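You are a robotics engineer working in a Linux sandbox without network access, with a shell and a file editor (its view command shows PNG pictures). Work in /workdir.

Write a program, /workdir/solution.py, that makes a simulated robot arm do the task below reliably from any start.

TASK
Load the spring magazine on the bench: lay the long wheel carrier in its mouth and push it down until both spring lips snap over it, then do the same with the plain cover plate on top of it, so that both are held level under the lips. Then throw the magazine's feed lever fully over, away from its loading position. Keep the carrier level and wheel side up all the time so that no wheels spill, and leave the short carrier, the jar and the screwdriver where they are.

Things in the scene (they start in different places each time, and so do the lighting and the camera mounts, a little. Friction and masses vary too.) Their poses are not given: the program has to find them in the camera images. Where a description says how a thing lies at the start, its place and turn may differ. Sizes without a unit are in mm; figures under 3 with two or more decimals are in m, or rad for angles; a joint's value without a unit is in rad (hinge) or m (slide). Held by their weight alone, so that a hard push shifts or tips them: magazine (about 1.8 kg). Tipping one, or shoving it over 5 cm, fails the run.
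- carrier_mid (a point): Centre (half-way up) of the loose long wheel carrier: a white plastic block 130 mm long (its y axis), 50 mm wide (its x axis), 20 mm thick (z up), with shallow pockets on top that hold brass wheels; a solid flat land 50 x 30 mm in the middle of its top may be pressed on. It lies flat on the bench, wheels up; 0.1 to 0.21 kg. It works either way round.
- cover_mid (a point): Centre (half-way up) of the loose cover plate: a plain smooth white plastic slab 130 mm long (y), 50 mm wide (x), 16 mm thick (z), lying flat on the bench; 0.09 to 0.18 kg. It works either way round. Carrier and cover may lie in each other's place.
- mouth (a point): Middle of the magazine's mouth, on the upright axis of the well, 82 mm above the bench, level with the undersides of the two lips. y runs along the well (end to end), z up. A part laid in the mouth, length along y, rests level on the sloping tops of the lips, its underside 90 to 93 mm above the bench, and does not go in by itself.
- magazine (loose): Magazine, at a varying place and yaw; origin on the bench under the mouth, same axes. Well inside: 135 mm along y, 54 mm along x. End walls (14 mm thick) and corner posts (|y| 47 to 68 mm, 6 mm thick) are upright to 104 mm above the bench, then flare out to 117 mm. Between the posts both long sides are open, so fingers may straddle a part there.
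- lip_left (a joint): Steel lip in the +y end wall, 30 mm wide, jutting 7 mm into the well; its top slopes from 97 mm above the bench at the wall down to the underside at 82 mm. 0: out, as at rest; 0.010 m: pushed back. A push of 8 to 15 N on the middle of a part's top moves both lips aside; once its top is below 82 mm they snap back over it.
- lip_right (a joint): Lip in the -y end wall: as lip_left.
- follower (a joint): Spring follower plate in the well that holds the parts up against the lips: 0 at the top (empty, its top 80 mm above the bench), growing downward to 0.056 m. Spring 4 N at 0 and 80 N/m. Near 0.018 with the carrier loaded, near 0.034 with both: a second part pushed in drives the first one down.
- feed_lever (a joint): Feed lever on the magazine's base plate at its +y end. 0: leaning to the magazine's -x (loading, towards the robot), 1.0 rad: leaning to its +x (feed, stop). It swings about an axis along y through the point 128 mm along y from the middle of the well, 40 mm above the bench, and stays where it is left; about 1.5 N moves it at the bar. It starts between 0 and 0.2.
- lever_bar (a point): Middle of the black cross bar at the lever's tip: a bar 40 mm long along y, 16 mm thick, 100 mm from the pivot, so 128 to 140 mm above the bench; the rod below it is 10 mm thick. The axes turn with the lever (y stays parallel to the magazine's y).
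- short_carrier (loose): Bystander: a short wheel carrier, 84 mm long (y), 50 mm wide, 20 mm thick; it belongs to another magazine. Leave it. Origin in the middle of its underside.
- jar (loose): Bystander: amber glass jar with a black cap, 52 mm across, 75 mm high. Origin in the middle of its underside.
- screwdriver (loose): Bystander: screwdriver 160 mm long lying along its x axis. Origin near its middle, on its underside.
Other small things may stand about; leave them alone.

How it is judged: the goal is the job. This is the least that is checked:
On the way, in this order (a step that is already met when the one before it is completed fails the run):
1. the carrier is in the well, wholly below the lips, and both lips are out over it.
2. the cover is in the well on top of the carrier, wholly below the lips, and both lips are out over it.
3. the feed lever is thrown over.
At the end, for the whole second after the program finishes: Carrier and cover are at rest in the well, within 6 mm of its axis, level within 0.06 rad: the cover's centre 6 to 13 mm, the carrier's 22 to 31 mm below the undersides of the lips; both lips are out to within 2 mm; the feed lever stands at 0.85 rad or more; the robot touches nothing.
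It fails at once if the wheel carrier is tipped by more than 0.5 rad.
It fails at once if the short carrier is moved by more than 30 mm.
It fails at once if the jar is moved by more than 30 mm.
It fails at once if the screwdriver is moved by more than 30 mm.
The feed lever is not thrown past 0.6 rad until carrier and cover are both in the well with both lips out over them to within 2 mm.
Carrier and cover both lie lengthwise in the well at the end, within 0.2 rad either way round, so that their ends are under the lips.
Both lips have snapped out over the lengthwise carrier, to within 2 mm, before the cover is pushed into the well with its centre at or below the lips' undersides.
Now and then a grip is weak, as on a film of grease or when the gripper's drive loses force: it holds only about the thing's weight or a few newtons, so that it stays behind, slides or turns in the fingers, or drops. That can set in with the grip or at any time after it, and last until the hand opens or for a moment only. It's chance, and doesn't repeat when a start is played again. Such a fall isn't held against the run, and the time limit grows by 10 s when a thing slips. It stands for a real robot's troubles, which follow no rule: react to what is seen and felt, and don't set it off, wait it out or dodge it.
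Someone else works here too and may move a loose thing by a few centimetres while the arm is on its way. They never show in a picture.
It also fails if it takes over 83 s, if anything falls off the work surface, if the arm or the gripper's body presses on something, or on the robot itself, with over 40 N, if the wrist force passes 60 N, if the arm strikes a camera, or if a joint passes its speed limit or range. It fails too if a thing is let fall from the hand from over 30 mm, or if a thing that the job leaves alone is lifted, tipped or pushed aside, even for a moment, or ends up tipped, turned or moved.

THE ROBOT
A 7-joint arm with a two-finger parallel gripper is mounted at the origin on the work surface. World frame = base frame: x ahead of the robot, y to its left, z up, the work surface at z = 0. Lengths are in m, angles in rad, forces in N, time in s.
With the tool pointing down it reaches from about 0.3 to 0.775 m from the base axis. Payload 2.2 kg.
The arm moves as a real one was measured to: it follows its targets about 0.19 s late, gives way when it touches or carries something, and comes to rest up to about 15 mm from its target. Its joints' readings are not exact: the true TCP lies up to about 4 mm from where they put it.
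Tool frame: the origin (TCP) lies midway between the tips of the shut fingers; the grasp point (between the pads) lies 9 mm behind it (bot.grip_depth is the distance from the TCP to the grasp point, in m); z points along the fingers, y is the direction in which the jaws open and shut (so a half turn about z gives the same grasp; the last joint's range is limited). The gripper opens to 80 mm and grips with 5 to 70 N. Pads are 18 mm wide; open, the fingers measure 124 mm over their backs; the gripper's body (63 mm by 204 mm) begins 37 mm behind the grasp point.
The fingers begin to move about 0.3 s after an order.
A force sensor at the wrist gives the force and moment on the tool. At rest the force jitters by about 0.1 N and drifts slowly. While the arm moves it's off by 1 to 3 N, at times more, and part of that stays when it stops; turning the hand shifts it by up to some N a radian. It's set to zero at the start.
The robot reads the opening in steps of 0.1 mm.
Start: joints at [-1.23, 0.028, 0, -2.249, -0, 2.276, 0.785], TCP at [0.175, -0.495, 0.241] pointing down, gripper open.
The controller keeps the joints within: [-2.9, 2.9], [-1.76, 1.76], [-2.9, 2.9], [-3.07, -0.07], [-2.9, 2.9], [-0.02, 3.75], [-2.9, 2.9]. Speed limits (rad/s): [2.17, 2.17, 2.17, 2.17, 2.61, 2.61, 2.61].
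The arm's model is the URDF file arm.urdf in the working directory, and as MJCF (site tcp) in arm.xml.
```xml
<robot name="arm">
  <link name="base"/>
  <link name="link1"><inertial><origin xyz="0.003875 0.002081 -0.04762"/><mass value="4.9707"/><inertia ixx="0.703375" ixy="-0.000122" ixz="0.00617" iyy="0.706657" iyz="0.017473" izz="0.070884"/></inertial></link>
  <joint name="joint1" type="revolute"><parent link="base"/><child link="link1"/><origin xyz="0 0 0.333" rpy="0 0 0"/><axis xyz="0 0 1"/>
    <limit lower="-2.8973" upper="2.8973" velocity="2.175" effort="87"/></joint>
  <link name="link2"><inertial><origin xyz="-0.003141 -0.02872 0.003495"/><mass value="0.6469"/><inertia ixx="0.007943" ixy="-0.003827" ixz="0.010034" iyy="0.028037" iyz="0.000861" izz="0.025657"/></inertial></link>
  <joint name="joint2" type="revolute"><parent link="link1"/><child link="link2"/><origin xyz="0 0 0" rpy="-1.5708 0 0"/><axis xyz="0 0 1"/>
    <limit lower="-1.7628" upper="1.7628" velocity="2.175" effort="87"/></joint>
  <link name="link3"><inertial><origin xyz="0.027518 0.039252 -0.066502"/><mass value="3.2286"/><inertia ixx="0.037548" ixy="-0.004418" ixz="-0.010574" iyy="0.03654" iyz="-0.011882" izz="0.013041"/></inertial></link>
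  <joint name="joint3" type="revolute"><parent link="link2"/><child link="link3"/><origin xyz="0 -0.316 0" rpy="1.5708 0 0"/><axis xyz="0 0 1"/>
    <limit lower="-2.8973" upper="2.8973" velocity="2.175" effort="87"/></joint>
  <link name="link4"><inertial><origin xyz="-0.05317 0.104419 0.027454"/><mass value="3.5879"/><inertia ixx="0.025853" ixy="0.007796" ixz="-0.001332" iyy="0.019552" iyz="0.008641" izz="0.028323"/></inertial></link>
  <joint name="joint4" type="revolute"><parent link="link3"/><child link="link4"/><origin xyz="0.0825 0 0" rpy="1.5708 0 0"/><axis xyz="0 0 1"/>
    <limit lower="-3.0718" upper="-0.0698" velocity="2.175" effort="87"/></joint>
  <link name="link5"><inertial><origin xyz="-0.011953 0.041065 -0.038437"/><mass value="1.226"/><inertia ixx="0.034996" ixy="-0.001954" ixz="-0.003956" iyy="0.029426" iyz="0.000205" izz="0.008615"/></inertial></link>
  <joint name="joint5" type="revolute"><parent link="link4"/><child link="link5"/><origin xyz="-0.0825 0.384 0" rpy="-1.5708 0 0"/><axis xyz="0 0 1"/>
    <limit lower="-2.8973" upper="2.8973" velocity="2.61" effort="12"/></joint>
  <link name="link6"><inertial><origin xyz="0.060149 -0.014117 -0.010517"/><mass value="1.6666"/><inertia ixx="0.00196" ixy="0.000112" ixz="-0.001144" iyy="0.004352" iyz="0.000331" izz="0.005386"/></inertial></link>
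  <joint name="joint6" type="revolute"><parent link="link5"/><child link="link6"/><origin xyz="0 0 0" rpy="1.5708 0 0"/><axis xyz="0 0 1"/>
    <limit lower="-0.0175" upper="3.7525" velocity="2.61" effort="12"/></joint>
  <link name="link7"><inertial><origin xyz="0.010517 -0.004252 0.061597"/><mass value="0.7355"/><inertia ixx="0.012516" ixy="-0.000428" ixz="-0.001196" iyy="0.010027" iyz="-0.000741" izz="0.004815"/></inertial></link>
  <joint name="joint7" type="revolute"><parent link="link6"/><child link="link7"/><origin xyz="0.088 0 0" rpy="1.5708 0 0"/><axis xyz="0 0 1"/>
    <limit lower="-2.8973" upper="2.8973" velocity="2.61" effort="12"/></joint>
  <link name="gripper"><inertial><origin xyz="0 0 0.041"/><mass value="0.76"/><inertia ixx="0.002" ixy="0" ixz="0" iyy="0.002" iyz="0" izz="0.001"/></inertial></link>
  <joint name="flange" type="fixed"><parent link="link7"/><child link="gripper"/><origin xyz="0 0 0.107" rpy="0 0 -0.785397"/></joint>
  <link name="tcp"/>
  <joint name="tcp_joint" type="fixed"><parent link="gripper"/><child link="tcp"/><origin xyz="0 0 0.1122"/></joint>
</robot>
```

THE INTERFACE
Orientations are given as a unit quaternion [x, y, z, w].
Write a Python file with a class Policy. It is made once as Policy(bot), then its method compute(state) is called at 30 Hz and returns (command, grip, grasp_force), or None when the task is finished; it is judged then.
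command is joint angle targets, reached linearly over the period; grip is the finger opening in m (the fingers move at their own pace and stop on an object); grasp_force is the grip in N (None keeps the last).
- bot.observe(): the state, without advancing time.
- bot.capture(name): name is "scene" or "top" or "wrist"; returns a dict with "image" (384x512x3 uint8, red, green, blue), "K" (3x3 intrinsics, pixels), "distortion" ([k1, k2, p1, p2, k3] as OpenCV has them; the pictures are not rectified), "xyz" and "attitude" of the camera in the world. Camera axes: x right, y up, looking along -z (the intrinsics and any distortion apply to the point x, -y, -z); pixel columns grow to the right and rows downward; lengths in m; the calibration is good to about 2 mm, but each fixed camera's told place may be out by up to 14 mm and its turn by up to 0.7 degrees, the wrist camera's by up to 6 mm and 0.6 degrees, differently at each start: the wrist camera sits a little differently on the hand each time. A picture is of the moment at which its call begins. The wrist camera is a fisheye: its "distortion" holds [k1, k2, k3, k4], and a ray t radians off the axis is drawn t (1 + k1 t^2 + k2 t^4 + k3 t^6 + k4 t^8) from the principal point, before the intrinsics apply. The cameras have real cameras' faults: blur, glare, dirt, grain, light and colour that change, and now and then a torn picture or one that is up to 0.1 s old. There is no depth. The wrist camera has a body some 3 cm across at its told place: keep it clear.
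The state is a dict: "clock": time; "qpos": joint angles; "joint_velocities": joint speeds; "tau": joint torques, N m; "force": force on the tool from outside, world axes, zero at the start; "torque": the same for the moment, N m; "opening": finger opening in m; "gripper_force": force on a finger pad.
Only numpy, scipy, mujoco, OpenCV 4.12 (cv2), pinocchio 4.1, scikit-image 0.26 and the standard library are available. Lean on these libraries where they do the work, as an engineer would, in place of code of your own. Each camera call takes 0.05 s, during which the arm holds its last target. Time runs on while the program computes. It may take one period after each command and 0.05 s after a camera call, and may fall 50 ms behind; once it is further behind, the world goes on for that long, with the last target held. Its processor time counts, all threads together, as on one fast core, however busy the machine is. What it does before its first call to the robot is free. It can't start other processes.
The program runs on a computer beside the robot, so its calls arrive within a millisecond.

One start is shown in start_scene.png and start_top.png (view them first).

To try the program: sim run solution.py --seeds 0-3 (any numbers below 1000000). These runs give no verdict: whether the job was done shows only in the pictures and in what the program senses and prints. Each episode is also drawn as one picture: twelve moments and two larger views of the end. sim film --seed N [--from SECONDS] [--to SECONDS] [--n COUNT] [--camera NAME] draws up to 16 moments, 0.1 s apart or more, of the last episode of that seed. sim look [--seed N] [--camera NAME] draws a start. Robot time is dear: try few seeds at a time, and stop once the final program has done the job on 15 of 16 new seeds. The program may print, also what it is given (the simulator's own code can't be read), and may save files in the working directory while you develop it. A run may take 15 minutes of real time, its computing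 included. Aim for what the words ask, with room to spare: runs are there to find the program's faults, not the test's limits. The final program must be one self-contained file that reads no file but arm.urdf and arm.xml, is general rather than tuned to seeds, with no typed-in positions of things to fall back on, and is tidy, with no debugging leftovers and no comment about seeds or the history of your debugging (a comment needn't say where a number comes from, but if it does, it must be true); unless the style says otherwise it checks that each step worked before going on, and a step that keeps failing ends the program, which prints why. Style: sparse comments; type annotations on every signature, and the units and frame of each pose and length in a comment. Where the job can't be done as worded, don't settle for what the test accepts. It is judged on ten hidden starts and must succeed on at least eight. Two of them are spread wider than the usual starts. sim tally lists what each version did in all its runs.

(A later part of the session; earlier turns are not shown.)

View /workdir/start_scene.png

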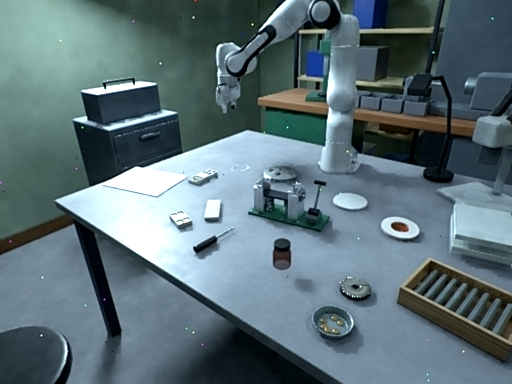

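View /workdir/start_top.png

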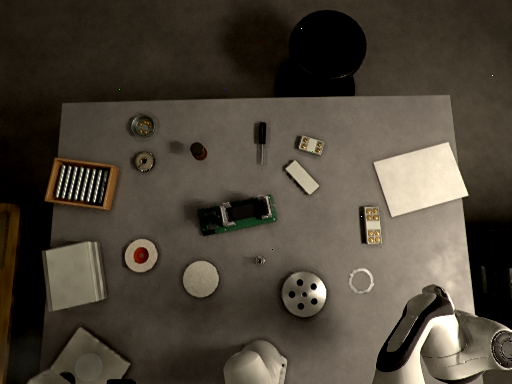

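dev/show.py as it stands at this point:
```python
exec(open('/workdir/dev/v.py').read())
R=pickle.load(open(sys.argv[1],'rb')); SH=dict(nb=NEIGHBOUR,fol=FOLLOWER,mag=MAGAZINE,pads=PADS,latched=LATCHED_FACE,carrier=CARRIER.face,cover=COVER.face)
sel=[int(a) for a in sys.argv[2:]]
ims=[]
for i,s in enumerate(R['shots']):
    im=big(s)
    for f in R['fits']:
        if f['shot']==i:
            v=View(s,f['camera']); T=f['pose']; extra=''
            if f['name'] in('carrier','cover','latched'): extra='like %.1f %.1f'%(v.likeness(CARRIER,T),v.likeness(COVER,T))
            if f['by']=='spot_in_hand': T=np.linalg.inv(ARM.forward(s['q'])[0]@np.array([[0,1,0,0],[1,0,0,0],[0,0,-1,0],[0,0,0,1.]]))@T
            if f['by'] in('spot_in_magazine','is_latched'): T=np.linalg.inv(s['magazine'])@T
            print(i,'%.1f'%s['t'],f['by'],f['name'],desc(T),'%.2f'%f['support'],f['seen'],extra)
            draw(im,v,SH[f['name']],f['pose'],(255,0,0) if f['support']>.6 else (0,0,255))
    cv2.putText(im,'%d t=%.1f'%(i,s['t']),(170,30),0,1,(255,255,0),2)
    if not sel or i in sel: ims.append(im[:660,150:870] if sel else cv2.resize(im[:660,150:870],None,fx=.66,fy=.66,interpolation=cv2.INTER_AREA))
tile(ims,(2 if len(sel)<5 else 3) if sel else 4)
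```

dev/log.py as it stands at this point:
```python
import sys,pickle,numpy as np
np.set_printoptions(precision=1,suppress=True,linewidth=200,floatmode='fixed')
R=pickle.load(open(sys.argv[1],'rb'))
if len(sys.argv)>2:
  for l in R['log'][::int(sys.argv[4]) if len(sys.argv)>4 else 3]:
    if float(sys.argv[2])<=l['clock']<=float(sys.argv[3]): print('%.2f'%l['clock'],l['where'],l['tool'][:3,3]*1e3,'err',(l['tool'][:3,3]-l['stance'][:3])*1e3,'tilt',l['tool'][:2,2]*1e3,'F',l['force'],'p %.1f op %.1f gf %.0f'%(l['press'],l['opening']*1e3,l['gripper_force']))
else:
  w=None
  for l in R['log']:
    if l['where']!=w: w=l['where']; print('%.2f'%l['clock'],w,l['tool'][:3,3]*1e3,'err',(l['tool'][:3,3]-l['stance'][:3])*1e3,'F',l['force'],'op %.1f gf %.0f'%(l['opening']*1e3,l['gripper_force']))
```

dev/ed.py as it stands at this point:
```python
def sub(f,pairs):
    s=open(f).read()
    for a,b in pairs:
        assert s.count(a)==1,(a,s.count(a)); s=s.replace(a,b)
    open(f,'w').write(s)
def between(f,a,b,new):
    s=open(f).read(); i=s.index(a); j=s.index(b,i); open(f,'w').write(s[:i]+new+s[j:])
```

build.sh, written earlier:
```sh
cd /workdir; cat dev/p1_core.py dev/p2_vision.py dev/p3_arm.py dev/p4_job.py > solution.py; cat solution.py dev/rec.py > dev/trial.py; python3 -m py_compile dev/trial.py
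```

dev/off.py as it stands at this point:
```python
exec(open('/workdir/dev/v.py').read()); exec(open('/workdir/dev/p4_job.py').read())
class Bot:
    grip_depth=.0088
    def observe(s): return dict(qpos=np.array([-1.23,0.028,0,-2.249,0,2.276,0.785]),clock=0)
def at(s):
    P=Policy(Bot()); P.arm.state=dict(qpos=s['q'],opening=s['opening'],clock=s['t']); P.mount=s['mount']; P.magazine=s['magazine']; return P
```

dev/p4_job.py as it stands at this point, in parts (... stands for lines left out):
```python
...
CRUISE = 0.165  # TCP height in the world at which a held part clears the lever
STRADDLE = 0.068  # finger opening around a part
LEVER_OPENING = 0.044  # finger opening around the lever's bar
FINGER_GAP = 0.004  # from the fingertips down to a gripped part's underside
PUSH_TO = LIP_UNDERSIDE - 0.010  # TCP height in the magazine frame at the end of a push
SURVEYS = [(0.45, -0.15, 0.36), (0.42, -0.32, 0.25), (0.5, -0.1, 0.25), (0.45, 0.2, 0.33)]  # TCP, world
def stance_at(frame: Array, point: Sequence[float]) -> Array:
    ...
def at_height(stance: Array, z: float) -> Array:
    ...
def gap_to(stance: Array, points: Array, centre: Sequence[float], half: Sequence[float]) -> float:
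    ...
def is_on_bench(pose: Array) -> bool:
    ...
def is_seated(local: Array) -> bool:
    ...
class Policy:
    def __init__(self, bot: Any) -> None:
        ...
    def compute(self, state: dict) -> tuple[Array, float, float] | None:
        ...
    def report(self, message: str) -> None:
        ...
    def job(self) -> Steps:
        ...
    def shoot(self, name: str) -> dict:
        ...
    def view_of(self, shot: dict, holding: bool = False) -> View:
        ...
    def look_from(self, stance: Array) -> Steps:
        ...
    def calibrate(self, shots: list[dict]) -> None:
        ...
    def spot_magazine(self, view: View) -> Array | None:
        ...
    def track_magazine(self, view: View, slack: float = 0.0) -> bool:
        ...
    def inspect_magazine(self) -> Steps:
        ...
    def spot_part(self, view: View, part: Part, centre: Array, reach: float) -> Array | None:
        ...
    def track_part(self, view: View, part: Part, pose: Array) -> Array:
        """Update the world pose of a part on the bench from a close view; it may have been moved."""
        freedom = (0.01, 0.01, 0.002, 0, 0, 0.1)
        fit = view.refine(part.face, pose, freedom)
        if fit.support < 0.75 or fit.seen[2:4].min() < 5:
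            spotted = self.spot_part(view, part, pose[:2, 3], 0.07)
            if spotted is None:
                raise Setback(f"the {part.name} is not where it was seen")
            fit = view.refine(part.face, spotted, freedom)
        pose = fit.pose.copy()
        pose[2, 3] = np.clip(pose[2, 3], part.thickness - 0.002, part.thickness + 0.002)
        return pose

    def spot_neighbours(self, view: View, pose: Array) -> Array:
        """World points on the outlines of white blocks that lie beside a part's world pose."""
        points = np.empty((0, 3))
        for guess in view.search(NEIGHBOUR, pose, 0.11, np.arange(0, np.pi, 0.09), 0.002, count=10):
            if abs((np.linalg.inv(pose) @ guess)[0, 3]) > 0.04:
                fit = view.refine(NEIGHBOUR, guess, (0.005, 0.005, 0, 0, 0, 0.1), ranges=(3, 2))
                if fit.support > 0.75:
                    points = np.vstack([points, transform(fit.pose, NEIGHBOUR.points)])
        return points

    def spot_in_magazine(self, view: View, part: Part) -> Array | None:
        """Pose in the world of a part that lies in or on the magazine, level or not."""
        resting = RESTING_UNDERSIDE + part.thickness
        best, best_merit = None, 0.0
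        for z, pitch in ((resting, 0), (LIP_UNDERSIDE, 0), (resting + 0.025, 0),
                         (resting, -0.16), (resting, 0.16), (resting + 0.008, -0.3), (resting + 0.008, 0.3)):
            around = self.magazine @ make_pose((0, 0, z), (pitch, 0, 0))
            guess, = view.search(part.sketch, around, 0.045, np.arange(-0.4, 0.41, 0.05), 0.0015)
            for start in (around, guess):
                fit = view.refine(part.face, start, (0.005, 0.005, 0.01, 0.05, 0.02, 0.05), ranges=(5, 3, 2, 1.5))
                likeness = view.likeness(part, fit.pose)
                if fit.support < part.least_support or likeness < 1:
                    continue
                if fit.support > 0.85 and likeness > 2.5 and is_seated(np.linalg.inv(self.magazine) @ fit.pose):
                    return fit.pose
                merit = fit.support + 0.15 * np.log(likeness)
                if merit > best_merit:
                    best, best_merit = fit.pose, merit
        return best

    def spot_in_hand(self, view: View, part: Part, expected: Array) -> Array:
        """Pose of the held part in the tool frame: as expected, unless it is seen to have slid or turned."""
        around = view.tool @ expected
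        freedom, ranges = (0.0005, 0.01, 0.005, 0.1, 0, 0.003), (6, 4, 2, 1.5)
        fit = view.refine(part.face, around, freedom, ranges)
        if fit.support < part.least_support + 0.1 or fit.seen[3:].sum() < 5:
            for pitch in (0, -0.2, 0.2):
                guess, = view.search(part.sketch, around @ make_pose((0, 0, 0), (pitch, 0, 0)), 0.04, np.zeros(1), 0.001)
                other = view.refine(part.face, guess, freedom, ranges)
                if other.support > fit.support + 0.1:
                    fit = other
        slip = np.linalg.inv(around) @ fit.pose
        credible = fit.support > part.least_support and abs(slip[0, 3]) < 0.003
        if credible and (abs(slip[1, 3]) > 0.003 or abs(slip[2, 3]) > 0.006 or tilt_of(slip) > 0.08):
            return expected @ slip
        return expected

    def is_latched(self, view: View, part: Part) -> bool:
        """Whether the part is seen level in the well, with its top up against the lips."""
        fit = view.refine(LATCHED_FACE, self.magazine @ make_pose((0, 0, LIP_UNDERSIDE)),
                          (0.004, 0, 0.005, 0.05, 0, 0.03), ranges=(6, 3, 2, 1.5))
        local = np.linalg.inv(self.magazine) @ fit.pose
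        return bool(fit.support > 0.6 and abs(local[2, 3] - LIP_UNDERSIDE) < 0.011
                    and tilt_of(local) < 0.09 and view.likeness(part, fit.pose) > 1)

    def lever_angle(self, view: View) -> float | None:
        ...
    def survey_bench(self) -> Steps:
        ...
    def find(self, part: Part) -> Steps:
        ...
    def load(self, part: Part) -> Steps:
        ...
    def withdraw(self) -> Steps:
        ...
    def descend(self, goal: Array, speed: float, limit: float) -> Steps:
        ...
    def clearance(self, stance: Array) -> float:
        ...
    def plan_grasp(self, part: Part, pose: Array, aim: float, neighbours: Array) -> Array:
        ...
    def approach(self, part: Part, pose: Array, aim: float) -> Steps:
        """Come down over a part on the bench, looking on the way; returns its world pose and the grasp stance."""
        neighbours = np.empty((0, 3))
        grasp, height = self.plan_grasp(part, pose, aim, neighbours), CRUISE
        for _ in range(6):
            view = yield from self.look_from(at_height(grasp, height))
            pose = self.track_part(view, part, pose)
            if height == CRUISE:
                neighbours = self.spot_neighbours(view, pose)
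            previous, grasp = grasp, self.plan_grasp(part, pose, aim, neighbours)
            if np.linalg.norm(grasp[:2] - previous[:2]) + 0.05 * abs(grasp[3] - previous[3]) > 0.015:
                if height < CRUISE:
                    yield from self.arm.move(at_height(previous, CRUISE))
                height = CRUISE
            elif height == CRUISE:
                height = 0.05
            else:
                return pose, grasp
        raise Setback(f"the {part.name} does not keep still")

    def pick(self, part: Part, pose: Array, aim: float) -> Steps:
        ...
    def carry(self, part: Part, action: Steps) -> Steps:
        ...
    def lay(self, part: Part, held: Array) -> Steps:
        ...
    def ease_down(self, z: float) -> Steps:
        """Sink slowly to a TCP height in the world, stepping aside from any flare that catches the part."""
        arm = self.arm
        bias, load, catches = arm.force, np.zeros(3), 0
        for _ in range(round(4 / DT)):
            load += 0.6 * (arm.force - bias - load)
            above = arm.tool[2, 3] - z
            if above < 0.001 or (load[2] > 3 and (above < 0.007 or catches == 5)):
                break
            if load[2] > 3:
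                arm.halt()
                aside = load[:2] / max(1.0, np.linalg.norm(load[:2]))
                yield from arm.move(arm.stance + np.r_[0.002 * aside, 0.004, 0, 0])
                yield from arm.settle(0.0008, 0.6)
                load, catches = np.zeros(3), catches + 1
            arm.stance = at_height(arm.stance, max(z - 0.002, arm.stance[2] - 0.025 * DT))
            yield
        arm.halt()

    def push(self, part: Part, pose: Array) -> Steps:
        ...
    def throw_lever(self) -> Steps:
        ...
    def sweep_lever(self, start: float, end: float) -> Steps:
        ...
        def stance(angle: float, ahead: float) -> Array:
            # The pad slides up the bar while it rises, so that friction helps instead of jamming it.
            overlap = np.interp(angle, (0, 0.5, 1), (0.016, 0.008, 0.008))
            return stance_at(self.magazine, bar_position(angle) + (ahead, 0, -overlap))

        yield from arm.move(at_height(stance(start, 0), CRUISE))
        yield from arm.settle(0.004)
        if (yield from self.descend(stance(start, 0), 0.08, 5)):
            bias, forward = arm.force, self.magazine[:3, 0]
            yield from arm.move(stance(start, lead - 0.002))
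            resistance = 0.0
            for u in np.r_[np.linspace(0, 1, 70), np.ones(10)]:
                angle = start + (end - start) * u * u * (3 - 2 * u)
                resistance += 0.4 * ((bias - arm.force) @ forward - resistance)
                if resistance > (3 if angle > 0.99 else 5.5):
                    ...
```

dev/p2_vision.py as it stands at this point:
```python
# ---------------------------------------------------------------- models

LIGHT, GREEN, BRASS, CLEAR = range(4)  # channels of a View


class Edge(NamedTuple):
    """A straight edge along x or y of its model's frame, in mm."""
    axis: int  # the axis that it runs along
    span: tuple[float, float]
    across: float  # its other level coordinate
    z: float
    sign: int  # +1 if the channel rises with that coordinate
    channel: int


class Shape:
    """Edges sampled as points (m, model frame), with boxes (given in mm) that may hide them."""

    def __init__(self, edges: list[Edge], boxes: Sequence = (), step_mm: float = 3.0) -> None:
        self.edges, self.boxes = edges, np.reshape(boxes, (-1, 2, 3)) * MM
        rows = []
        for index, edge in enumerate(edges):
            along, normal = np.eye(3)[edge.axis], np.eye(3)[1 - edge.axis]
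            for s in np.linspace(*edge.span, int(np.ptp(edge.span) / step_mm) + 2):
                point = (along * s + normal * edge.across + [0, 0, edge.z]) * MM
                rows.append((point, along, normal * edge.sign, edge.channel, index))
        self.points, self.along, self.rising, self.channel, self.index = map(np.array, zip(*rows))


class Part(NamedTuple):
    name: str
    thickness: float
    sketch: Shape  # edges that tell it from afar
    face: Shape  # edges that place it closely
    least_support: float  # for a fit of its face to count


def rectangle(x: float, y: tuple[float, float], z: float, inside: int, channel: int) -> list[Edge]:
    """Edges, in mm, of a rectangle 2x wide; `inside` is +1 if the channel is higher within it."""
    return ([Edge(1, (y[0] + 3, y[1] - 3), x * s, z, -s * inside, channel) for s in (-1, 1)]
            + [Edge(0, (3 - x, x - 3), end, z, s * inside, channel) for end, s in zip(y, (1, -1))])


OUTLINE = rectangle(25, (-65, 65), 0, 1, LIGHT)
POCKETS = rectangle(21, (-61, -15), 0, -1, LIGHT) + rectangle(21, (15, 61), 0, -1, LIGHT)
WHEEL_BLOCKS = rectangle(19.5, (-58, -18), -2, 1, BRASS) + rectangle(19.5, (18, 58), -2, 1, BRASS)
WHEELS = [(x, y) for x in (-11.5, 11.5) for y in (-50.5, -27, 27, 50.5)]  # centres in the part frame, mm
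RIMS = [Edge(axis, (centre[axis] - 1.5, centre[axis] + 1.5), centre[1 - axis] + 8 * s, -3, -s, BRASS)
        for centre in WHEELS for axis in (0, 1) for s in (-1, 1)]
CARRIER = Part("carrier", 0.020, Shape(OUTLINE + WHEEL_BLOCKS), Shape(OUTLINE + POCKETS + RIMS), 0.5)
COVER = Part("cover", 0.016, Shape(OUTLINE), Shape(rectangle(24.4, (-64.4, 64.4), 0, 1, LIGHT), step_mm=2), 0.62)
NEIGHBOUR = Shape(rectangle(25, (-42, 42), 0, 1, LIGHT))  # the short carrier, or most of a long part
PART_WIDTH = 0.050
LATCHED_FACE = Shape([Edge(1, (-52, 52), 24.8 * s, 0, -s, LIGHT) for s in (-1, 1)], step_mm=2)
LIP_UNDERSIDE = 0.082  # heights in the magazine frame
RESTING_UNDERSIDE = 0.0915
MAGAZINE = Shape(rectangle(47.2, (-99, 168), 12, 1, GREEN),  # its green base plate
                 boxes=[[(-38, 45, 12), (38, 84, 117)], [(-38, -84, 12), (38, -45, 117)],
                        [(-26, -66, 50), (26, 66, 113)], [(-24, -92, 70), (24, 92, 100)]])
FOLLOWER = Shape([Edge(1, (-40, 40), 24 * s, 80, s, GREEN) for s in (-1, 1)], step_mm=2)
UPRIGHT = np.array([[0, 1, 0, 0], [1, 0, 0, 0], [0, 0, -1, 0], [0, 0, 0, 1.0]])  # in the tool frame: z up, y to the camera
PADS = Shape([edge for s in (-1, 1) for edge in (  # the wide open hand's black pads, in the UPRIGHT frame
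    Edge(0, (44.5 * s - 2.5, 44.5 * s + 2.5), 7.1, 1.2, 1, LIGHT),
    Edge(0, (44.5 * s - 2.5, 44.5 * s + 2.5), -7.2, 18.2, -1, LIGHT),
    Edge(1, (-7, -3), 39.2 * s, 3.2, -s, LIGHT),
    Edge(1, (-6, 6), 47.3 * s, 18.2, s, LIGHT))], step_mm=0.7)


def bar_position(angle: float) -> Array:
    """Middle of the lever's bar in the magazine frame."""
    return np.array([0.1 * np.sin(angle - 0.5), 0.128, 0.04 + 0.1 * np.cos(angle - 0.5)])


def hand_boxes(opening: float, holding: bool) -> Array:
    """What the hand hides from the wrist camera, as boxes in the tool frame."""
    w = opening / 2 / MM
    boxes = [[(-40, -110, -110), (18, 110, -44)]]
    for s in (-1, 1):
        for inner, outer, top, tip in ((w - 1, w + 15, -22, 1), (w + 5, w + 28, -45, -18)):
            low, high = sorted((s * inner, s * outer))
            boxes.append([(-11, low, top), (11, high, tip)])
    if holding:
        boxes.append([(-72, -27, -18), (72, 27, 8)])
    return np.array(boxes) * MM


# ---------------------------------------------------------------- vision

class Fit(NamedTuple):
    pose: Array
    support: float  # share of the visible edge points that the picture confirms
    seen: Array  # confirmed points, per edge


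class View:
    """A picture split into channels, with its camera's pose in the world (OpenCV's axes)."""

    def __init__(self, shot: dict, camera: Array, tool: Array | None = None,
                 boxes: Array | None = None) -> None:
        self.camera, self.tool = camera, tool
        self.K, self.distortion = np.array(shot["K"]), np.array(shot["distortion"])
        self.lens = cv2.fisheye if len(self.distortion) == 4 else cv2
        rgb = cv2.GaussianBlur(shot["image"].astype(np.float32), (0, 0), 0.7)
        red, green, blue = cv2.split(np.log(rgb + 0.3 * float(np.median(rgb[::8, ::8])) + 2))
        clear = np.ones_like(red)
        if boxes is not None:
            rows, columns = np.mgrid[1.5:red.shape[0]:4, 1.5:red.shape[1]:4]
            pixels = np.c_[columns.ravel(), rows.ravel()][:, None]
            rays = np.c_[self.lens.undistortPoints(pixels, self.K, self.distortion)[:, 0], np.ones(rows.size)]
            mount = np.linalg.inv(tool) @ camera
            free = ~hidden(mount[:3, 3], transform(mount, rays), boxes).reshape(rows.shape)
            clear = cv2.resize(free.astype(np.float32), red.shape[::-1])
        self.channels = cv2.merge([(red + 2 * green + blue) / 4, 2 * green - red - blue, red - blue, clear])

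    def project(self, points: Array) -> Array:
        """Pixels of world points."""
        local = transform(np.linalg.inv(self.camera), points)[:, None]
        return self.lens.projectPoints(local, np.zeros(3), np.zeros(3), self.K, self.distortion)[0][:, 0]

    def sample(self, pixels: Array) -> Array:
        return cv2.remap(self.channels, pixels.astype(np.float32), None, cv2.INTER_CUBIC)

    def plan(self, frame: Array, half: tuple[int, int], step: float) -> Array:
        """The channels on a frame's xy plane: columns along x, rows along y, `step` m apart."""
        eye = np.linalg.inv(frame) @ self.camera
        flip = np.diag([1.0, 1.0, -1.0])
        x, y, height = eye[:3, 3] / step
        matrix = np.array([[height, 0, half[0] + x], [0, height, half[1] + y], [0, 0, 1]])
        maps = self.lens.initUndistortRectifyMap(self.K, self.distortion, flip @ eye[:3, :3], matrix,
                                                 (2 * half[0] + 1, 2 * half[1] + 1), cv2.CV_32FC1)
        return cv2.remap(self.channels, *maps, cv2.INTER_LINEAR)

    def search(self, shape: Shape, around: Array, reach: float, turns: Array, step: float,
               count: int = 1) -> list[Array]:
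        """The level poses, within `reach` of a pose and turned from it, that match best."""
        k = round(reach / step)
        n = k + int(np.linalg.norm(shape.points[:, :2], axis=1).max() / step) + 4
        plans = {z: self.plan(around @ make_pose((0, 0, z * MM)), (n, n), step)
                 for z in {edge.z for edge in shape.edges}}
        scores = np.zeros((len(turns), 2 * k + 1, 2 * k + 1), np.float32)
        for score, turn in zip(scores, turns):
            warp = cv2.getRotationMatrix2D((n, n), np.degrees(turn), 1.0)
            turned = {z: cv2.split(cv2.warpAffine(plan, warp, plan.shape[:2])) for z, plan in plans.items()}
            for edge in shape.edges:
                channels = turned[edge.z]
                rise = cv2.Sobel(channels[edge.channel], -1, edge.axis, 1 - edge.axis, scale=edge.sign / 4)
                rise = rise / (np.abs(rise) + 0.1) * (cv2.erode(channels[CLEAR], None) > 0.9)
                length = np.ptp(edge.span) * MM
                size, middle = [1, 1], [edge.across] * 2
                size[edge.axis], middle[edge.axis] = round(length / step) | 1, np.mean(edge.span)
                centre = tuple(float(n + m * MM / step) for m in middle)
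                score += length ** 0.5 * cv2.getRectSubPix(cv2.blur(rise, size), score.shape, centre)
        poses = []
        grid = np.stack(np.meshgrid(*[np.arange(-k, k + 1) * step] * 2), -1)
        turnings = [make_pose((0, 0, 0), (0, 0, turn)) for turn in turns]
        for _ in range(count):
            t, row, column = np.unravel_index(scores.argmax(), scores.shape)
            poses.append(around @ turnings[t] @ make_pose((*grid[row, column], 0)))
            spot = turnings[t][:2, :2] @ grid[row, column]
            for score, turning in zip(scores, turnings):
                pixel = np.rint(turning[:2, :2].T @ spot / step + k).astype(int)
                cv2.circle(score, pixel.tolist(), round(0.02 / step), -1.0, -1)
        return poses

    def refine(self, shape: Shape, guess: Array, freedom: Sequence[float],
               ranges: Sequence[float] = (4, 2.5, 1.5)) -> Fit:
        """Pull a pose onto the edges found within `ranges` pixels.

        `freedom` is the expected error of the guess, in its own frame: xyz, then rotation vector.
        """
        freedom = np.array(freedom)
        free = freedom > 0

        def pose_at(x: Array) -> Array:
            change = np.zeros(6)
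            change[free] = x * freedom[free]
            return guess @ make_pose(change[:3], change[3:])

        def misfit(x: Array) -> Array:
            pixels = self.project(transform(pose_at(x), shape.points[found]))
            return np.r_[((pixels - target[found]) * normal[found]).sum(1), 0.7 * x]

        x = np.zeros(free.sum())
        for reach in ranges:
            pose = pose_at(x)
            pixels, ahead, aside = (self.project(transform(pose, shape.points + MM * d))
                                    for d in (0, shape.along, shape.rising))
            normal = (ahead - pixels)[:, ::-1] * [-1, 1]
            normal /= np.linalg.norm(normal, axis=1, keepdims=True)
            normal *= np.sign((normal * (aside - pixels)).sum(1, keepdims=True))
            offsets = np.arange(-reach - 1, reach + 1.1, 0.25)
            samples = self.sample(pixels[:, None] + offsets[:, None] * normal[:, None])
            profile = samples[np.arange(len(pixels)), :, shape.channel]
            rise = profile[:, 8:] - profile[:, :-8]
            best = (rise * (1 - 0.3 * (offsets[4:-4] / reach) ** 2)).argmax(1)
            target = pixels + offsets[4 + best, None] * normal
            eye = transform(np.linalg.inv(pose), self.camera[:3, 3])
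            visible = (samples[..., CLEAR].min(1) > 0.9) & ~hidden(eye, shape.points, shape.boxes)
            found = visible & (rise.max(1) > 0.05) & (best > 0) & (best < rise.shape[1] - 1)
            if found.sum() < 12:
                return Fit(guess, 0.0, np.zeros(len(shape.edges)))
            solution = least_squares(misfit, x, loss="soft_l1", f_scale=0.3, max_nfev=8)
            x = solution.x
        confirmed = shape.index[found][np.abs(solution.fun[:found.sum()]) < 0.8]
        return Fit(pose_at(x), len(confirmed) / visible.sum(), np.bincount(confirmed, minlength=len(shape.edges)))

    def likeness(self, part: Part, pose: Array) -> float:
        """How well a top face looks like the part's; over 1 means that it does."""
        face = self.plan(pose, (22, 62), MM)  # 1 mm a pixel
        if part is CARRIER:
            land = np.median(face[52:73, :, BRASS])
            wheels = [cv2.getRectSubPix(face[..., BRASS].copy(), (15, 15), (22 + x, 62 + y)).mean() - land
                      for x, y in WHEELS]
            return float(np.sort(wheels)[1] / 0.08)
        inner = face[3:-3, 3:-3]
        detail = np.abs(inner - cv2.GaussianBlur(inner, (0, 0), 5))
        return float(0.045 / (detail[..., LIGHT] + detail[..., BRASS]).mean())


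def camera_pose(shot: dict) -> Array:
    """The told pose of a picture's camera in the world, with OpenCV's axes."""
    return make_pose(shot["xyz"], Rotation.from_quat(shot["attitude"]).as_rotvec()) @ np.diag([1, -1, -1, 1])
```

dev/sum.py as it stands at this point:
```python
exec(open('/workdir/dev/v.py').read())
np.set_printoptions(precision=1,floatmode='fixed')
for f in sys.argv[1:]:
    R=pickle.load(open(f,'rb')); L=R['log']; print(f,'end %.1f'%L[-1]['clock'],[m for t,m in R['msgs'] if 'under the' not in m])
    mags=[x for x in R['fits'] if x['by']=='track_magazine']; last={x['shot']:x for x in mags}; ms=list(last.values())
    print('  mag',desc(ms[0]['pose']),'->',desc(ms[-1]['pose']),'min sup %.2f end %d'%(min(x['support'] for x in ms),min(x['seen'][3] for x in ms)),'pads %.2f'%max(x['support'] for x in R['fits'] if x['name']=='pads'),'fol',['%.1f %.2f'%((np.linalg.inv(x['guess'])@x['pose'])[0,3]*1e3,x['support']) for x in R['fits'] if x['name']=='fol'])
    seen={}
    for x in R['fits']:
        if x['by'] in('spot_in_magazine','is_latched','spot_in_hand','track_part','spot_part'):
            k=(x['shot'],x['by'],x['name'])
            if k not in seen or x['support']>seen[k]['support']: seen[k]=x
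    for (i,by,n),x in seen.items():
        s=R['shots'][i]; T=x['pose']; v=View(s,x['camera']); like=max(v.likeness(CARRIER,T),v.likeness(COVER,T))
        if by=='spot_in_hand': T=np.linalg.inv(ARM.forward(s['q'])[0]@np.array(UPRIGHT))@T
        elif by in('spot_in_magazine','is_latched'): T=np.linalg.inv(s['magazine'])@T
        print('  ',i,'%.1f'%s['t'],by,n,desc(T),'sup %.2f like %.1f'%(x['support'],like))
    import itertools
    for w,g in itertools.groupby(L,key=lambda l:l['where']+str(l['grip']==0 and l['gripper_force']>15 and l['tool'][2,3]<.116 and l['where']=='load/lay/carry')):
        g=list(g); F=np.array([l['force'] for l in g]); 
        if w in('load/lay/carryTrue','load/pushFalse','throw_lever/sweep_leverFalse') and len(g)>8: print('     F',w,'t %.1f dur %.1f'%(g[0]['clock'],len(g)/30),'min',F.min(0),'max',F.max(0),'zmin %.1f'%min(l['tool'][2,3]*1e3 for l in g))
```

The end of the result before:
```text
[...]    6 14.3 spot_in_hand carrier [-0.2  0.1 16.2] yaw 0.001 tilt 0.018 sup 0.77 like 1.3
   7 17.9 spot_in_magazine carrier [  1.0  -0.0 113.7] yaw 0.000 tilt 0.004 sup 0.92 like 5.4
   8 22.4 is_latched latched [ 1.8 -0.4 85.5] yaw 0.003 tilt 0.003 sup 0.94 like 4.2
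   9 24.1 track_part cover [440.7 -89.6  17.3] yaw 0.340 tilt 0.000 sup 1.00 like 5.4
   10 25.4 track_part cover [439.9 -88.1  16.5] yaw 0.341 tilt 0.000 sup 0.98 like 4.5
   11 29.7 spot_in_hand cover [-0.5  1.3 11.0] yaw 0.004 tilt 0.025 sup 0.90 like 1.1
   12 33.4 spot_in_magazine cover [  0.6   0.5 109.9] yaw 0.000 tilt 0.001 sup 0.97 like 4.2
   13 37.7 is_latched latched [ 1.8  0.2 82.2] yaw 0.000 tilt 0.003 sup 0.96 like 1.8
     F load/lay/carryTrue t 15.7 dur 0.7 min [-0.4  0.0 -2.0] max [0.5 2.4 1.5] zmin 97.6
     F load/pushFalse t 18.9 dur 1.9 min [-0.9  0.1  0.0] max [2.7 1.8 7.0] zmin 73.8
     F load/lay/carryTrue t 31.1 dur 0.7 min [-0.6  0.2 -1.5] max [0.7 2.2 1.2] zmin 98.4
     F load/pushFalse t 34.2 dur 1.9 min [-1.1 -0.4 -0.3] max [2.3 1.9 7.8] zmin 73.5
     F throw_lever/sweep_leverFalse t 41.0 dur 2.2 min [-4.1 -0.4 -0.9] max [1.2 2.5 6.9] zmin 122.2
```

```bash
cd /workdir; f=data/r_216364058.pkl; python3 dev/show.py $f 4 6 10 11 17 18 | grep -E '^(4|5|6|10|11|12|17) '; python3 dev/log.py $f 38.4 42.5 4| cut -d' ' -f1,3-
```

View /workdir/dev/m.png

```text
4 7.8 track_part carrier [ 602.42 -366.94   17.22] yaw 1.511 tilt 0.000 0.26 [ 0 29  0  2  0 12  6  0  1 12  0  3  0  0  0  0  0  0  0  0  0  0  0  0  0  0  0  3  3  1  1  0  0  3  2  0  0  2  0  0  3  3  0  0] like -0.6 0.3
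4 7.8 spot_part carrier [ 593.92 -343.35   20.  ] yaw 1.507 tilt 0.000 0.96 [43 43 16 16 15 14 13 14 15 14  9 14  3  1  3  3  3  3  3  3  3  3  3  3  3  3  3  3  3  2  3  3  3  2  3  3  3  3  3  3  3  3  3  3] like 4.0 0.2
4 7.8 track_part carrier [ 594.94 -343.41   22.96] yaw 1.507 tilt 0.000 0.98 [43 43 16 16 15 14 13 14 15 14 10 14  3  3  3  3  3  3  3  3  3  3  3  3  3  3  3  3  3  3  3  3  3  3  3  3  3  3  3  3  3  3  3  3] like 3.6 0.2
4 7.8 spot_neighbours nb [ 687.79 -285.78   22.  ] yaw -1.785 tilt 0.000 0.82 [28 28  0 16] 
4 7.8 spot_neighbours nb [ 647.7  -277.03   22.  ] yaw -1.788 tilt 0.000 0.81 [28 27 16  0] 
4 7.8 spot_neighbours nb [ 623.69 -271.65   22.  ] yaw -1.794 tilt 0.000 0.44 [20 19  0  0] 
4 7.8 spot_neighbours nb [ 708.46 -290.31   22.  ] yaw -1.790 tilt 0.000 0.48 [21 21  0  0] 
5 8.8 track_part carrier [ 594.85 -343.09   22.86] yaw 1.508 tilt 0.000 0.96 [43 43 16 16 15 15  9 14 15 15  8 14  3  2  3  3  3  3  2  3  3  3  3  3  3  3  3  3  3  3  3  3  3  2  3  3  3  3  3  3  3  3  3  3] like 4.0 0.2
5 8.8 spot_neighbours nb [ 647.31 -275.75   22.  ] yaw -1.788 tilt 0.000 0.81 [28 27 16  0] 
5 8.8 spot_neighbours nb [ 687.61 -284.54   22.  ] yaw -1.782 tilt 0.000 0.81 [27 28  0 16] 
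5 8.8 spot_neighbours nb [ 666.91 -280.03   22.  ] yaw -1.782 tilt 0.000 0.65 [28 28  0  1] 
5 8.8 spot_neighbours nb [ 621.86 -269.98   22.  ] yaw -1.795 tilt 0.000 0.43 [19 18  0  1] 
5 8.8 spot_neighbours nb [ 626.13 -288.7    22.  ] yaw 2.891 tilt 0.000 0.39 [ 2 16 16  0] 
5 8.8 spot_neighbours nb [ 708.52 -289.05   22.  ] yaw -1.789 tilt 0.000 0.47 [21 20  0  0] 
6 10.2 track_part carrier [ 595.04 -341.53   22.26] yaw 1.510 tilt 0.000 0.89 [40 41  6  0 10 14 10 14 13  9 12  0  3  3  3  3  3  3  3  3  1  3  3  3  3  0  3  3  3  3  3  3  3  0  3  3  3  3  3  3  3  0  3  3] like 3.7 0.1
6 10.2 spot_part carrier [ 594.32 -341.77   20.  ] yaw 1.512 tilt 0.000 0.83 [38 42 16  0  0  9  8 14 13 10  4  0  3  3  3  3  3  3  3  3  3  3  3  3  1  0  3  3  1  3  3  3  3  3  3  3  3  3  3  3  3  3  3  3] like 4.2 0.1
6 10.2 spot_part carrier [ 617.79 -343.16   20.  ] yaw 1.513 tilt 0.000 0.51 [34 34  0 14  0  5  0  0  7  4  8 14  0  0  0  0  3  3  3  3  0  0  0  0  3  3  3  3  0  1  0  0  1  3  3  3  0  0  0  0  3  3  3  3] like -1.2 0.2
6 10.2 track_part carrier [ 595.01 -341.52   22.21] yaw 1.510 tilt 0.000 0.90 [40 41  7  0 10 14 10 14 13  9 13  0  3  3  3  3  3  3  3  3  2  3  3  3  3  0  3  3  3  3  3  3  3  0  3  3  3  3  3  3  3  0  3  3] like 3.8 0.1
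10 25.9 track_part cover [ 666.63 -277.71   18.07] yaw 1.350 tilt 0.000 1.00 [63 63 23 23] like -0.1 14.8
10 25.9 spot_neighbours nb [ 708.14 -201.81   18.  ] yaw 2.944 tilt 0.000 0.81 [20 20 16 15] 
10 25.9 spot_neighbours nb [ 713.16 -176.13   18.  ] yaw 2.961 tilt 0.000 0.91 [28 28 10 14] 
10 25.9 spot_neighbours nb [ 650.95 -190.31   18.  ] yaw 2.989 tilt 0.000 0.42 [21  0  0 16] 
11 26.7 track_part cover [ 666.2  -277.54   18.57] yaw 1.351 tilt 0.000 0.99 [63 63 23 22] like -0.0 15.0
11 26.7 spot_neighbours nb [ 708.29 -202.23   18.  ] yaw 2.945 tilt 0.000 0.74 [16 19 15 15] 
11 26.7 spot_neighbours nb [ 713.3  -176.16   18.  ] yaw 2.958 tilt 0.000 0.88 [28 28  8 13] 
11 26.7 spot_neighbours nb [ 650.42 -189.65   18.  ] yaw 2.984 tilt 0.000 0.38 [20  0  0 13] 
11 26.7 spot_neighbours nb [ 631.22 -203.45   18.  ] yaw 1.399 tilt 0.000 0.34 [21  1  8  0] 
12 27.4 track_part cover [ 666.52 -277.74   18.71] yaw 1.352 tilt 0.000 1.00 [63 63 23 23] like -0.0 11.7
12 27.4 spot_neighbours nb [ 708.08 -202.1    18.  ] yaw 2.941 tilt 0.000 0.82 [20 20 16 16] 
12 27.4 spot_neighbours nb [ 713.22 -176.2    18.  ] yaw 2.958 tilt 0.000 0.86 [28 28  7 13] 
12 27.4 spot_neighbours nb [ 650.41 -189.36   18.  ] yaw 2.955 tilt 0.000 0.42 [21  0  0 16] 
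17 31.9 track_part cover [ 666.78 -277.71   18.04] yaw 1.350 tilt 0.000 0.99 [63 63 23 22] like -0.1 14.0
17 31.9 spot_neighbours nb [ 708.03 -201.89   18.  ] yaw 2.938 tilt 0.000 0.74 [15 20 16 14] 
17 31.9 spot_neighbours nb [ 713.2  -176.13   18.  ] yaw 2.958 tilt 0.000 0.85 [28 28  9 10] 
17 31.9 spot_neighbours nb [ 650.85 -190.17   18.  ] yaw 2.974 tilt 0.000 0.41 [21  0  0 15] 
17 31.9 spot_neighbours nb [ 686.2  -197.37   18.  ] yaw 2.930 tilt 0.000 0.36 [ 7  0 10 15] 
38.47 [639.8   5.2 165.7] err [ 0.2 -0.3  0.7] tilt [-0.2  2.7] F [ 0.7  0.1 -1.7] p 0.0 op 49.6 gf 60
38.75 [639.8   5.2 165.7] err [ 0.2 -0.3  4.2] tilt [-0.2  2.7] F [ 0.6  0.3 -1.9] p 0.0 op 49.6 gf 60
38.88 [639.1   5.2 161.4] err [-0.5 -0.3 14.0] tilt [-1.0  2.7] F [ 0.6  0.6 -1.5] p 0.0 op 49.6 gf 60
39.02 [637.9   5.2 145.3] err [-1.6 -0.3 13.7] tilt [-2.0  2.8] F [-0.4 -0.0 -1.7] p 0.0 op 49.6 gf 60
39.15 [638.1   5.2 128.9] err [-1.4 -0.2  3.4] tilt [-1.7  3.0] F [ 1.4  0.5 -2.9] p 0.0 op 49.6 gf 60
39.28 [638.7   5.1 125.2] err [-0.9 -0.4 -0.3] tilt [0.1 2.9] F [ 0.0  0.4 -1.5] p 0.0 op 49.6 gf 60
39.42 [640.1   5.0 126.6] err [ 0.5 -0.4  1.1] tilt [3.4 2.0] F [ 0.3  0.6 -1.5] p 0.0 op 49.6 gf 60
39.55 [640.1   5.2 126.7] err [ 0.6 -0.2  1.1] tilt [3.5 1.0] F [ 0.4  0.4 -1.4] p 0.0 op 49.6 gf 60
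39.68 [640.1   5.5 126.6] err [0.6 0.0 1.1] tilt [3.5 0.5] F [ 0.4  0.6 -1.5] p 0.0 op 49.6 gf 60
39.82 [640.1   5.3 126.6] err [ 0.6 -0.1  1.1] tilt [3.5 0.4] F [ 0.3  0.4 -1.7] p 0.0 op 49.6 gf 60
39.95 [640.1   5.1 126.6] err [ 0.6 -0.3  1.1] tilt [3.5 0.2] F [ 0.4  0.3 -1.6] p 0.0 op 49.6 gf 60
40.08 [640.1   5.1 126.6] err [ 0.6 -0.4  1.1] tilt [3.5 0.2] F [ 0.6  0.5 -1.5] p 0.0 op 49.6 gf 60
40.22 [640.0   5.2 126.3] err [ 0.5 -0.2  4.1] tilt [3.0 0.2] F [1.0 0.4 0.1] p 0.0 op 49.6 gf 60
40.35 [638.4   5.3 121.3] err [-1.2 -0.2  2.4] tilt [-4.9  0.1] F [ 0.3 -0.2 -0.8] p 0.0 op 49.6 gf 60
40.48 [637.7   5.3 116.5] err [-1.9 -0.1  1.0] tilt [-8.3  0.3] F [ 0.1  0.7 -1.9] p 0.0 op 49.6 gf 60
40.62 [638.8   5.4 114.3] err [-0.8 -0.1  2.1] tilt [-3.3  0.8] F [ 0.5  0.9 -1.0] p 0.0 op 49.6 gf 60
40.75 [639.3   5.4 112.8] err [-0.2 -0.0  3.9] tilt [-0.7  1.1] F [ 1.0  0.5 -1.3] p 0.0 op 49.6 gf 60
40.88 [639.3   5.4 110.0] err [-0.3 -0.0  4.5] tilt [-0.8  1.2] F [ 0.5 -0.3 -0.7] p 0.0 op 49.6 gf 60
41.02 [639.2   5.5 105.7] err [-0.3  0.0  3.5] tilt [-0.9  1.3] F [ 0.3  0.6 -1.3] p 0.0 op 49.6 gf 60
41.15 [639.1   5.5 101.1] err [-0.4  0.0  2.2] tilt [-1.0  1.2] F [ 0.6  0.6 -1.5] p 0.0 op 49.6 gf 60
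41.28 [639.3   5.8  98.0] err [-0.3  0.3  2.5] tilt [0.1 1.5] F [ 0.8  1.7 -1.0] p 0.0 op 49.6 gf 60
41.42 [639.5   6.5  96.7] err [-0.0  1.1  3.2] tilt [1.4 1.7] F [0.2 0.4 1.0] p 0.0 op 49.6 gf 60
41.55 [639.9   6.4  96.8] err [0.3 1.0 3.3] tilt [2.3 1.8] F [ 0.3  1.1 -0.0] p 0.0 op 49.6 gf 60
41.68 [639.9   6.4  96.8] err [0.3 0.9 3.3] tilt [2.3 1.8] F [ 0.3  1.3 -0.0] p 0.0 op 49.6 gf 60
41.82 [639.8   6.3  96.7] err [0.3 0.9 3.2] tilt [2.1 1.7] F [0.8 1.5 0.8] p 0.0 op 49.6 gf 60
41.95 [639.8   6.3  96.6] err [0.2 0.9 3.1] tilt [2.0 1.7] F [0.8 1.7 1.5] p 0.0 op 49.6 gf 60
42.08 [639.8   6.3  96.6] err [-0.0 -0.0 -0.0] tilt [1.9 1.7] F [0.8 1.5 1.6] p 0.0 op 49.6 gf 60
42.22 [639.8   6.3  96.6] err [ 0.0 -0.0 -0.0] tilt [2.0 1.7] F [0.3 1.5 1.2] p 0.0 op 49.6 gf 60
42.35 [639.8   6.1  96.6] err [ 0.0 -0.2 -0.0] tilt [1.9 1.5] F [0.7 0.5 0.3] p 0.0 op 52.9 gf 0
42.48 [639.8   5.1  96.6] err [ 0.0 -1.2 -0.0] tilt [2.0 0.8] F [0.5 0.7 0.2] p 0.0 op 65.0 gf 0
```

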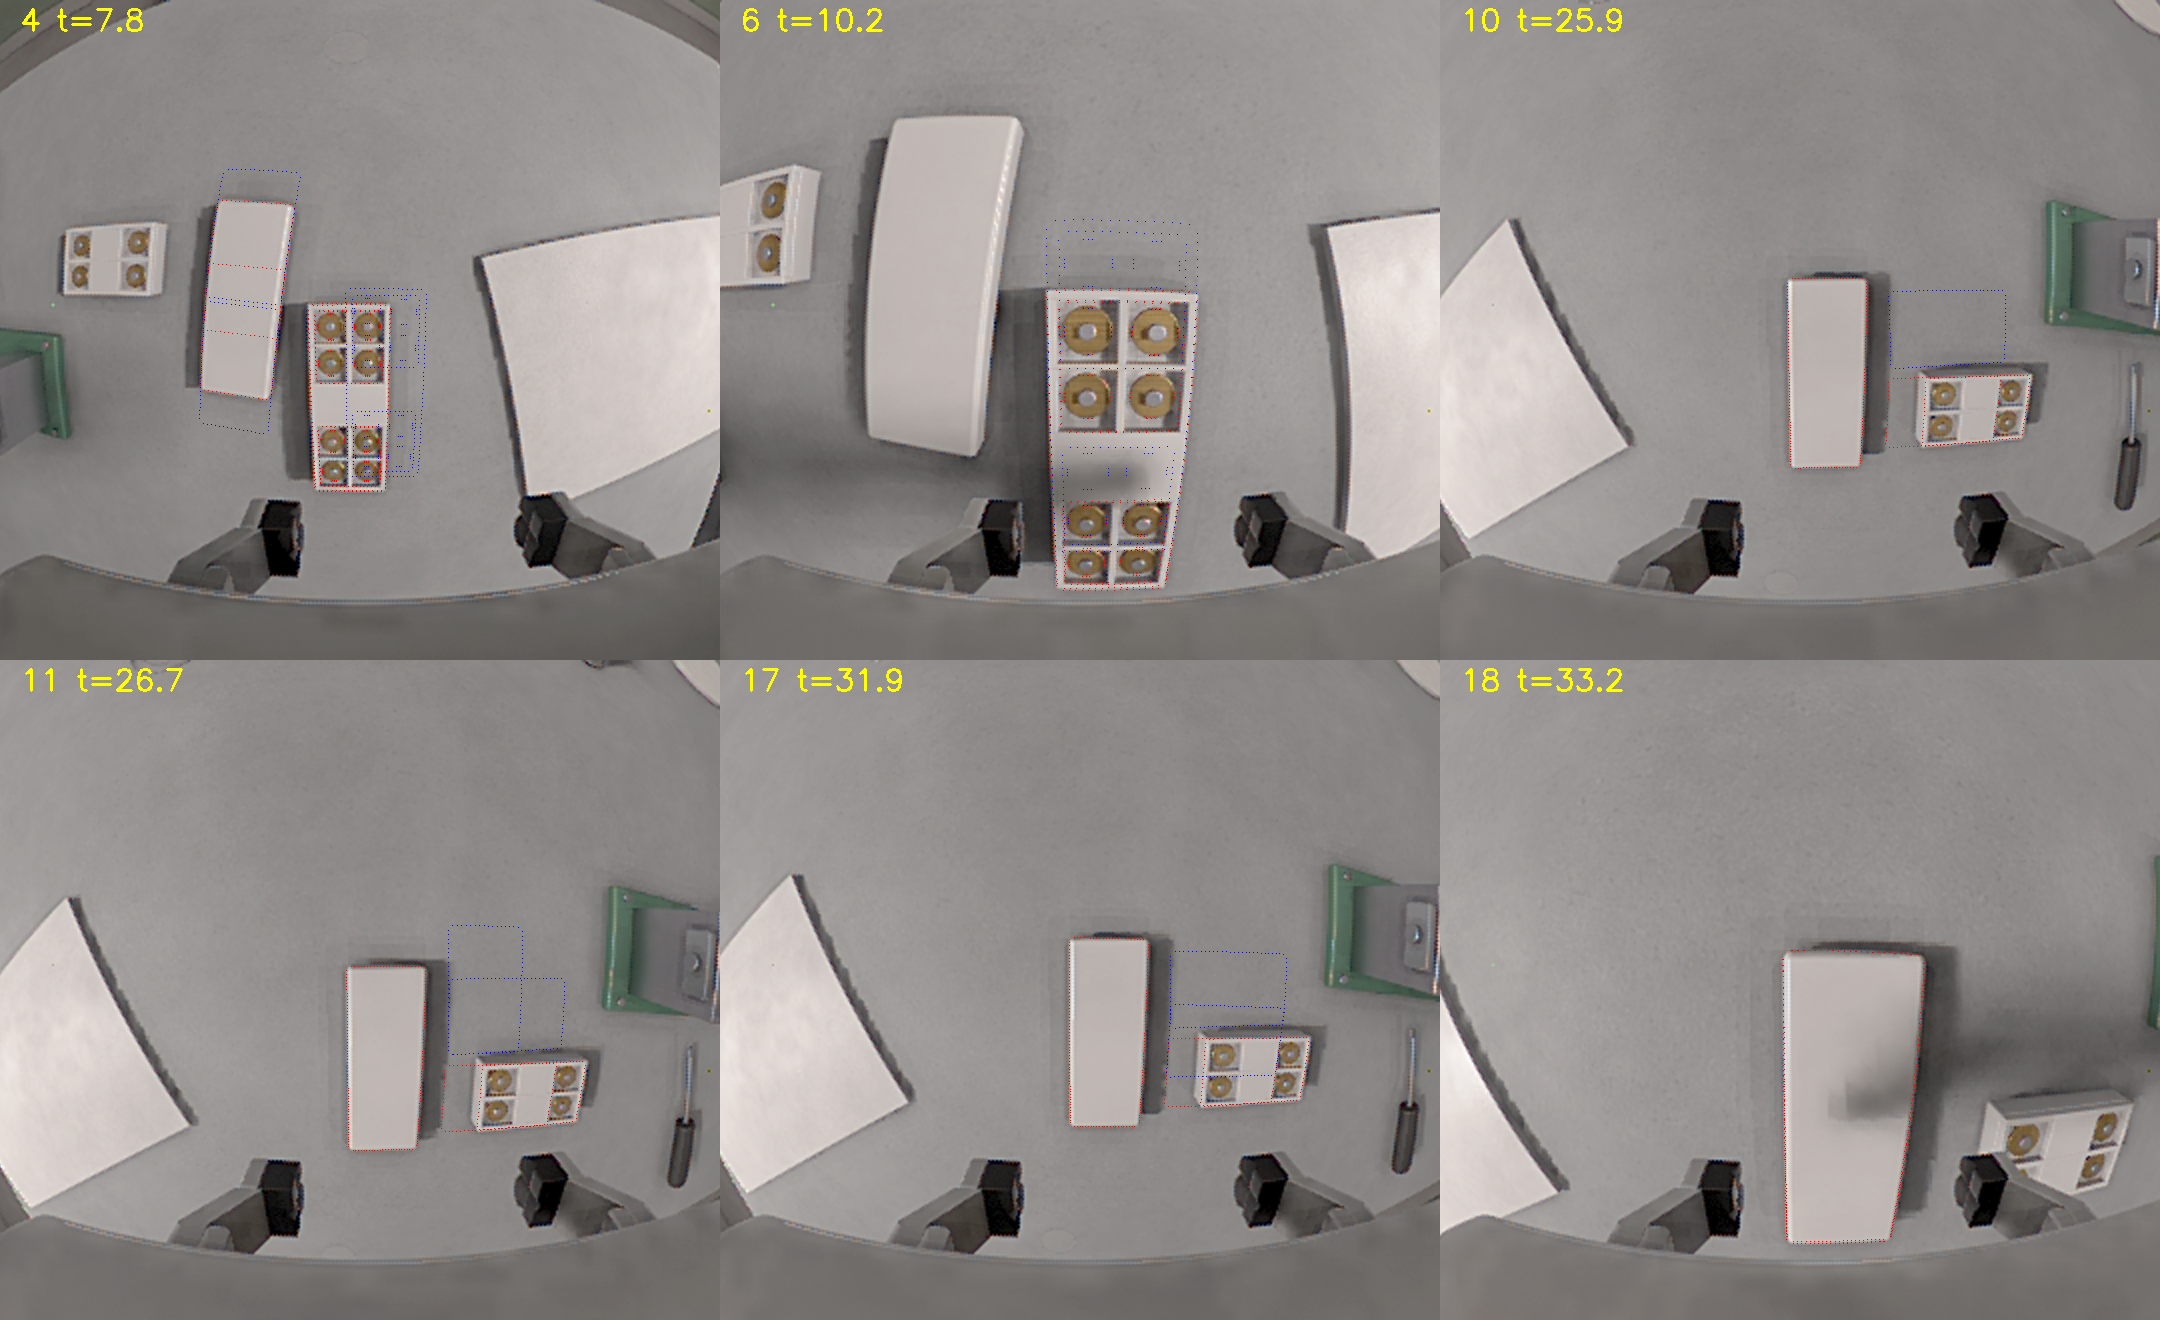

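```bash
cd /workdir; python3 - <<'E'
import sys; sys.path.insert(0,'dev')
from ed import *
V='dev/p2_vision.py'; J='dev/p4_job.py'
between(J,"        points = np.empty((0, 3))\n        for guess","    def spot_in_magazine",'''        fits = [view.refine(NEIGHBOUR, guess, (0.005, 0.005, 0, 0, 0, 0.1), ranges=(3, 2))
                for guess in view.search(NEIGHBOUR, pose, 0.11, np.arange(0, np.pi, 0.09), 0.002, count=10)
                if abs((np.linalg.inv(pose) @ guess)[0, 3]) > 0.04]
        blocks = []
        for fit in sorted(fits, key=lambda f: -f.support):
            if fit.support > 0.75 and all(np.linalg.norm((fit.pose - block)[:2, 3]) > 0.033 for block in blocks):
                blocks.append(fit.pose)
        return np.reshape([transform(block, NEIGHBOUR.points) for block in blocks], (-1, 3))

''')
sub(J,[("neighbours = self.spot_neighbours(view, pose)","neighbours = np.vstack([neighbours, self.spot_neighbours(view, pose)])"),
("fit.seen[2:4].min() < 5:","fit.seen[2:4].max() < 5:"),
("likeness > 2.5 and","likeness > 3.5 and"),
("""        credible = fit.support > part.least_support and abs(slip[0, 3]) < 0.003
        if credible and (abs(slip[1, 3]) > 0.003 or abs(slip[2, 3]) > 0.006 or""","""        credible = fit.support > part.least_support + 0.08 and abs(slip[0, 3]) < 0.002 and slip[2, 3] < 0.005
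        if credible and (abs(slip[1, 3]) > 0.003 or slip[2, 3] < -0.006 or"""),
("if above < 0.001 or (load[2] > 3 and (above < 0.007 or catches == 5)):","if above < -0.004 or (load[2] > 2.5 and (above < 0.007 or catches == 5)):"),
("            if load[2] > 3:\n","            if load[2] > 3:\n"),
("max(z - 0.002, arm.stance[2] - 0.025 * DT)","max(z - 0.007, arm.stance[2] - 0.025 * DT)"),
('"""Sink slowly to a TCP height in the world, stepping aside from any flare that catches the part."""','"""Sink until the part rests, near a TCP height in the world; step aside from a flare that catches it."""'),
("and view.likeness(part, fit.pose) > 1)\n\n    def lever","and (view.likeness(CARRIER, fit.pose) > 1) == (part is CARRIER))\n\n    def lever"),
("(3 if angle > 0.99 else 5.5)","(2.3 if angle > 0.995 else 5.5)"),
])
sub(V,[("float(0.045 / (detail","float(0.07 / (detail"),("[1] / 0.08)","[1] / 0.06)")])
E
mv data/r_* data/old/; bash dev/build.sh; cat > dev/inject.py <<'E'

_Rec=Policy
class Policy(_Rec):
    todo=PLAN; until=-1; n=0
    def compute(self,st):
        r=_Rec.compute(self,st)
        if r is None: return r
        w=_REC['log'][-1]['where']
        if w=='load/lay/carry' and st['gripper_force']>20 and st['clock']>self.until+3:
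            k=sum('under the lips' in m for _,m in _REC['msgs'])
            d=np.linalg.norm(self.arm.tool[:2,3]-self.magazine[:2,3])
            if self.todo[k] is not None and d<self.todo[k]:
                self.todo=list(self.todo); self.todo[k]=None; self.until=st['clock']+0.25; self.report('INJECT at %.3f'%d)
        return (r[0],0.058,r[2]) if st['clock']<self.until else r
E
for t in "a (0.3,0.02)" "b (0.02,0.16)"; do set -- $t; (cat dev/trial.py; sed "s/PLAN/$2/" dev/inject.py) > dev/drop_$1.py; done
(sim run dev/drop_a.py --seeds 204; sim run dev/drop_b.py --seeds 206) | tee dev/out.txt
```

```text
seed 204: ran (34.83 s, 5.5 s of it while the program computed)
  peaks (forces smoothed over 0.04 s; joint_speed as a share of its limit): {'wrist_N': 2.93, 'joint_speed': 0.49}
  printed:
     13.6 s  INJECT at 0.296
     14.4 s  the carrier slipped out of the fingers
     32.8 s  giving up: the carrier is lost
    saved data/r_216509421.pkl
seed 204 drawn, picture: /workdir/pics/film_17_204.png
1 run
seed 206: ran (47.43 s, 1.85 s of it while the program computed)
  peaks (forces smoothed over 0.04 s; joint_speed as a share of its limit): {'wrist_N': 7.57, 'joint_speed': 0.72}; upsets: ['carrier was moved 22 mm at 6.8 s']
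  printed:
     14.7 s  INJECT at 0.017
     15.5 s  the carrier slipped out of the fingers
     21.3 s  the carrier is under the lips
     38.4 s  the cover is under the lips
     39.3 s  lever 0.1700000000000003
     46.0 s  lever 1.000000000000001
     46.0 s  done
    saved data/r_216563824.pkl
seed 206 drawn, picture: /workdir/pics/film_18_206.png
1 run
```

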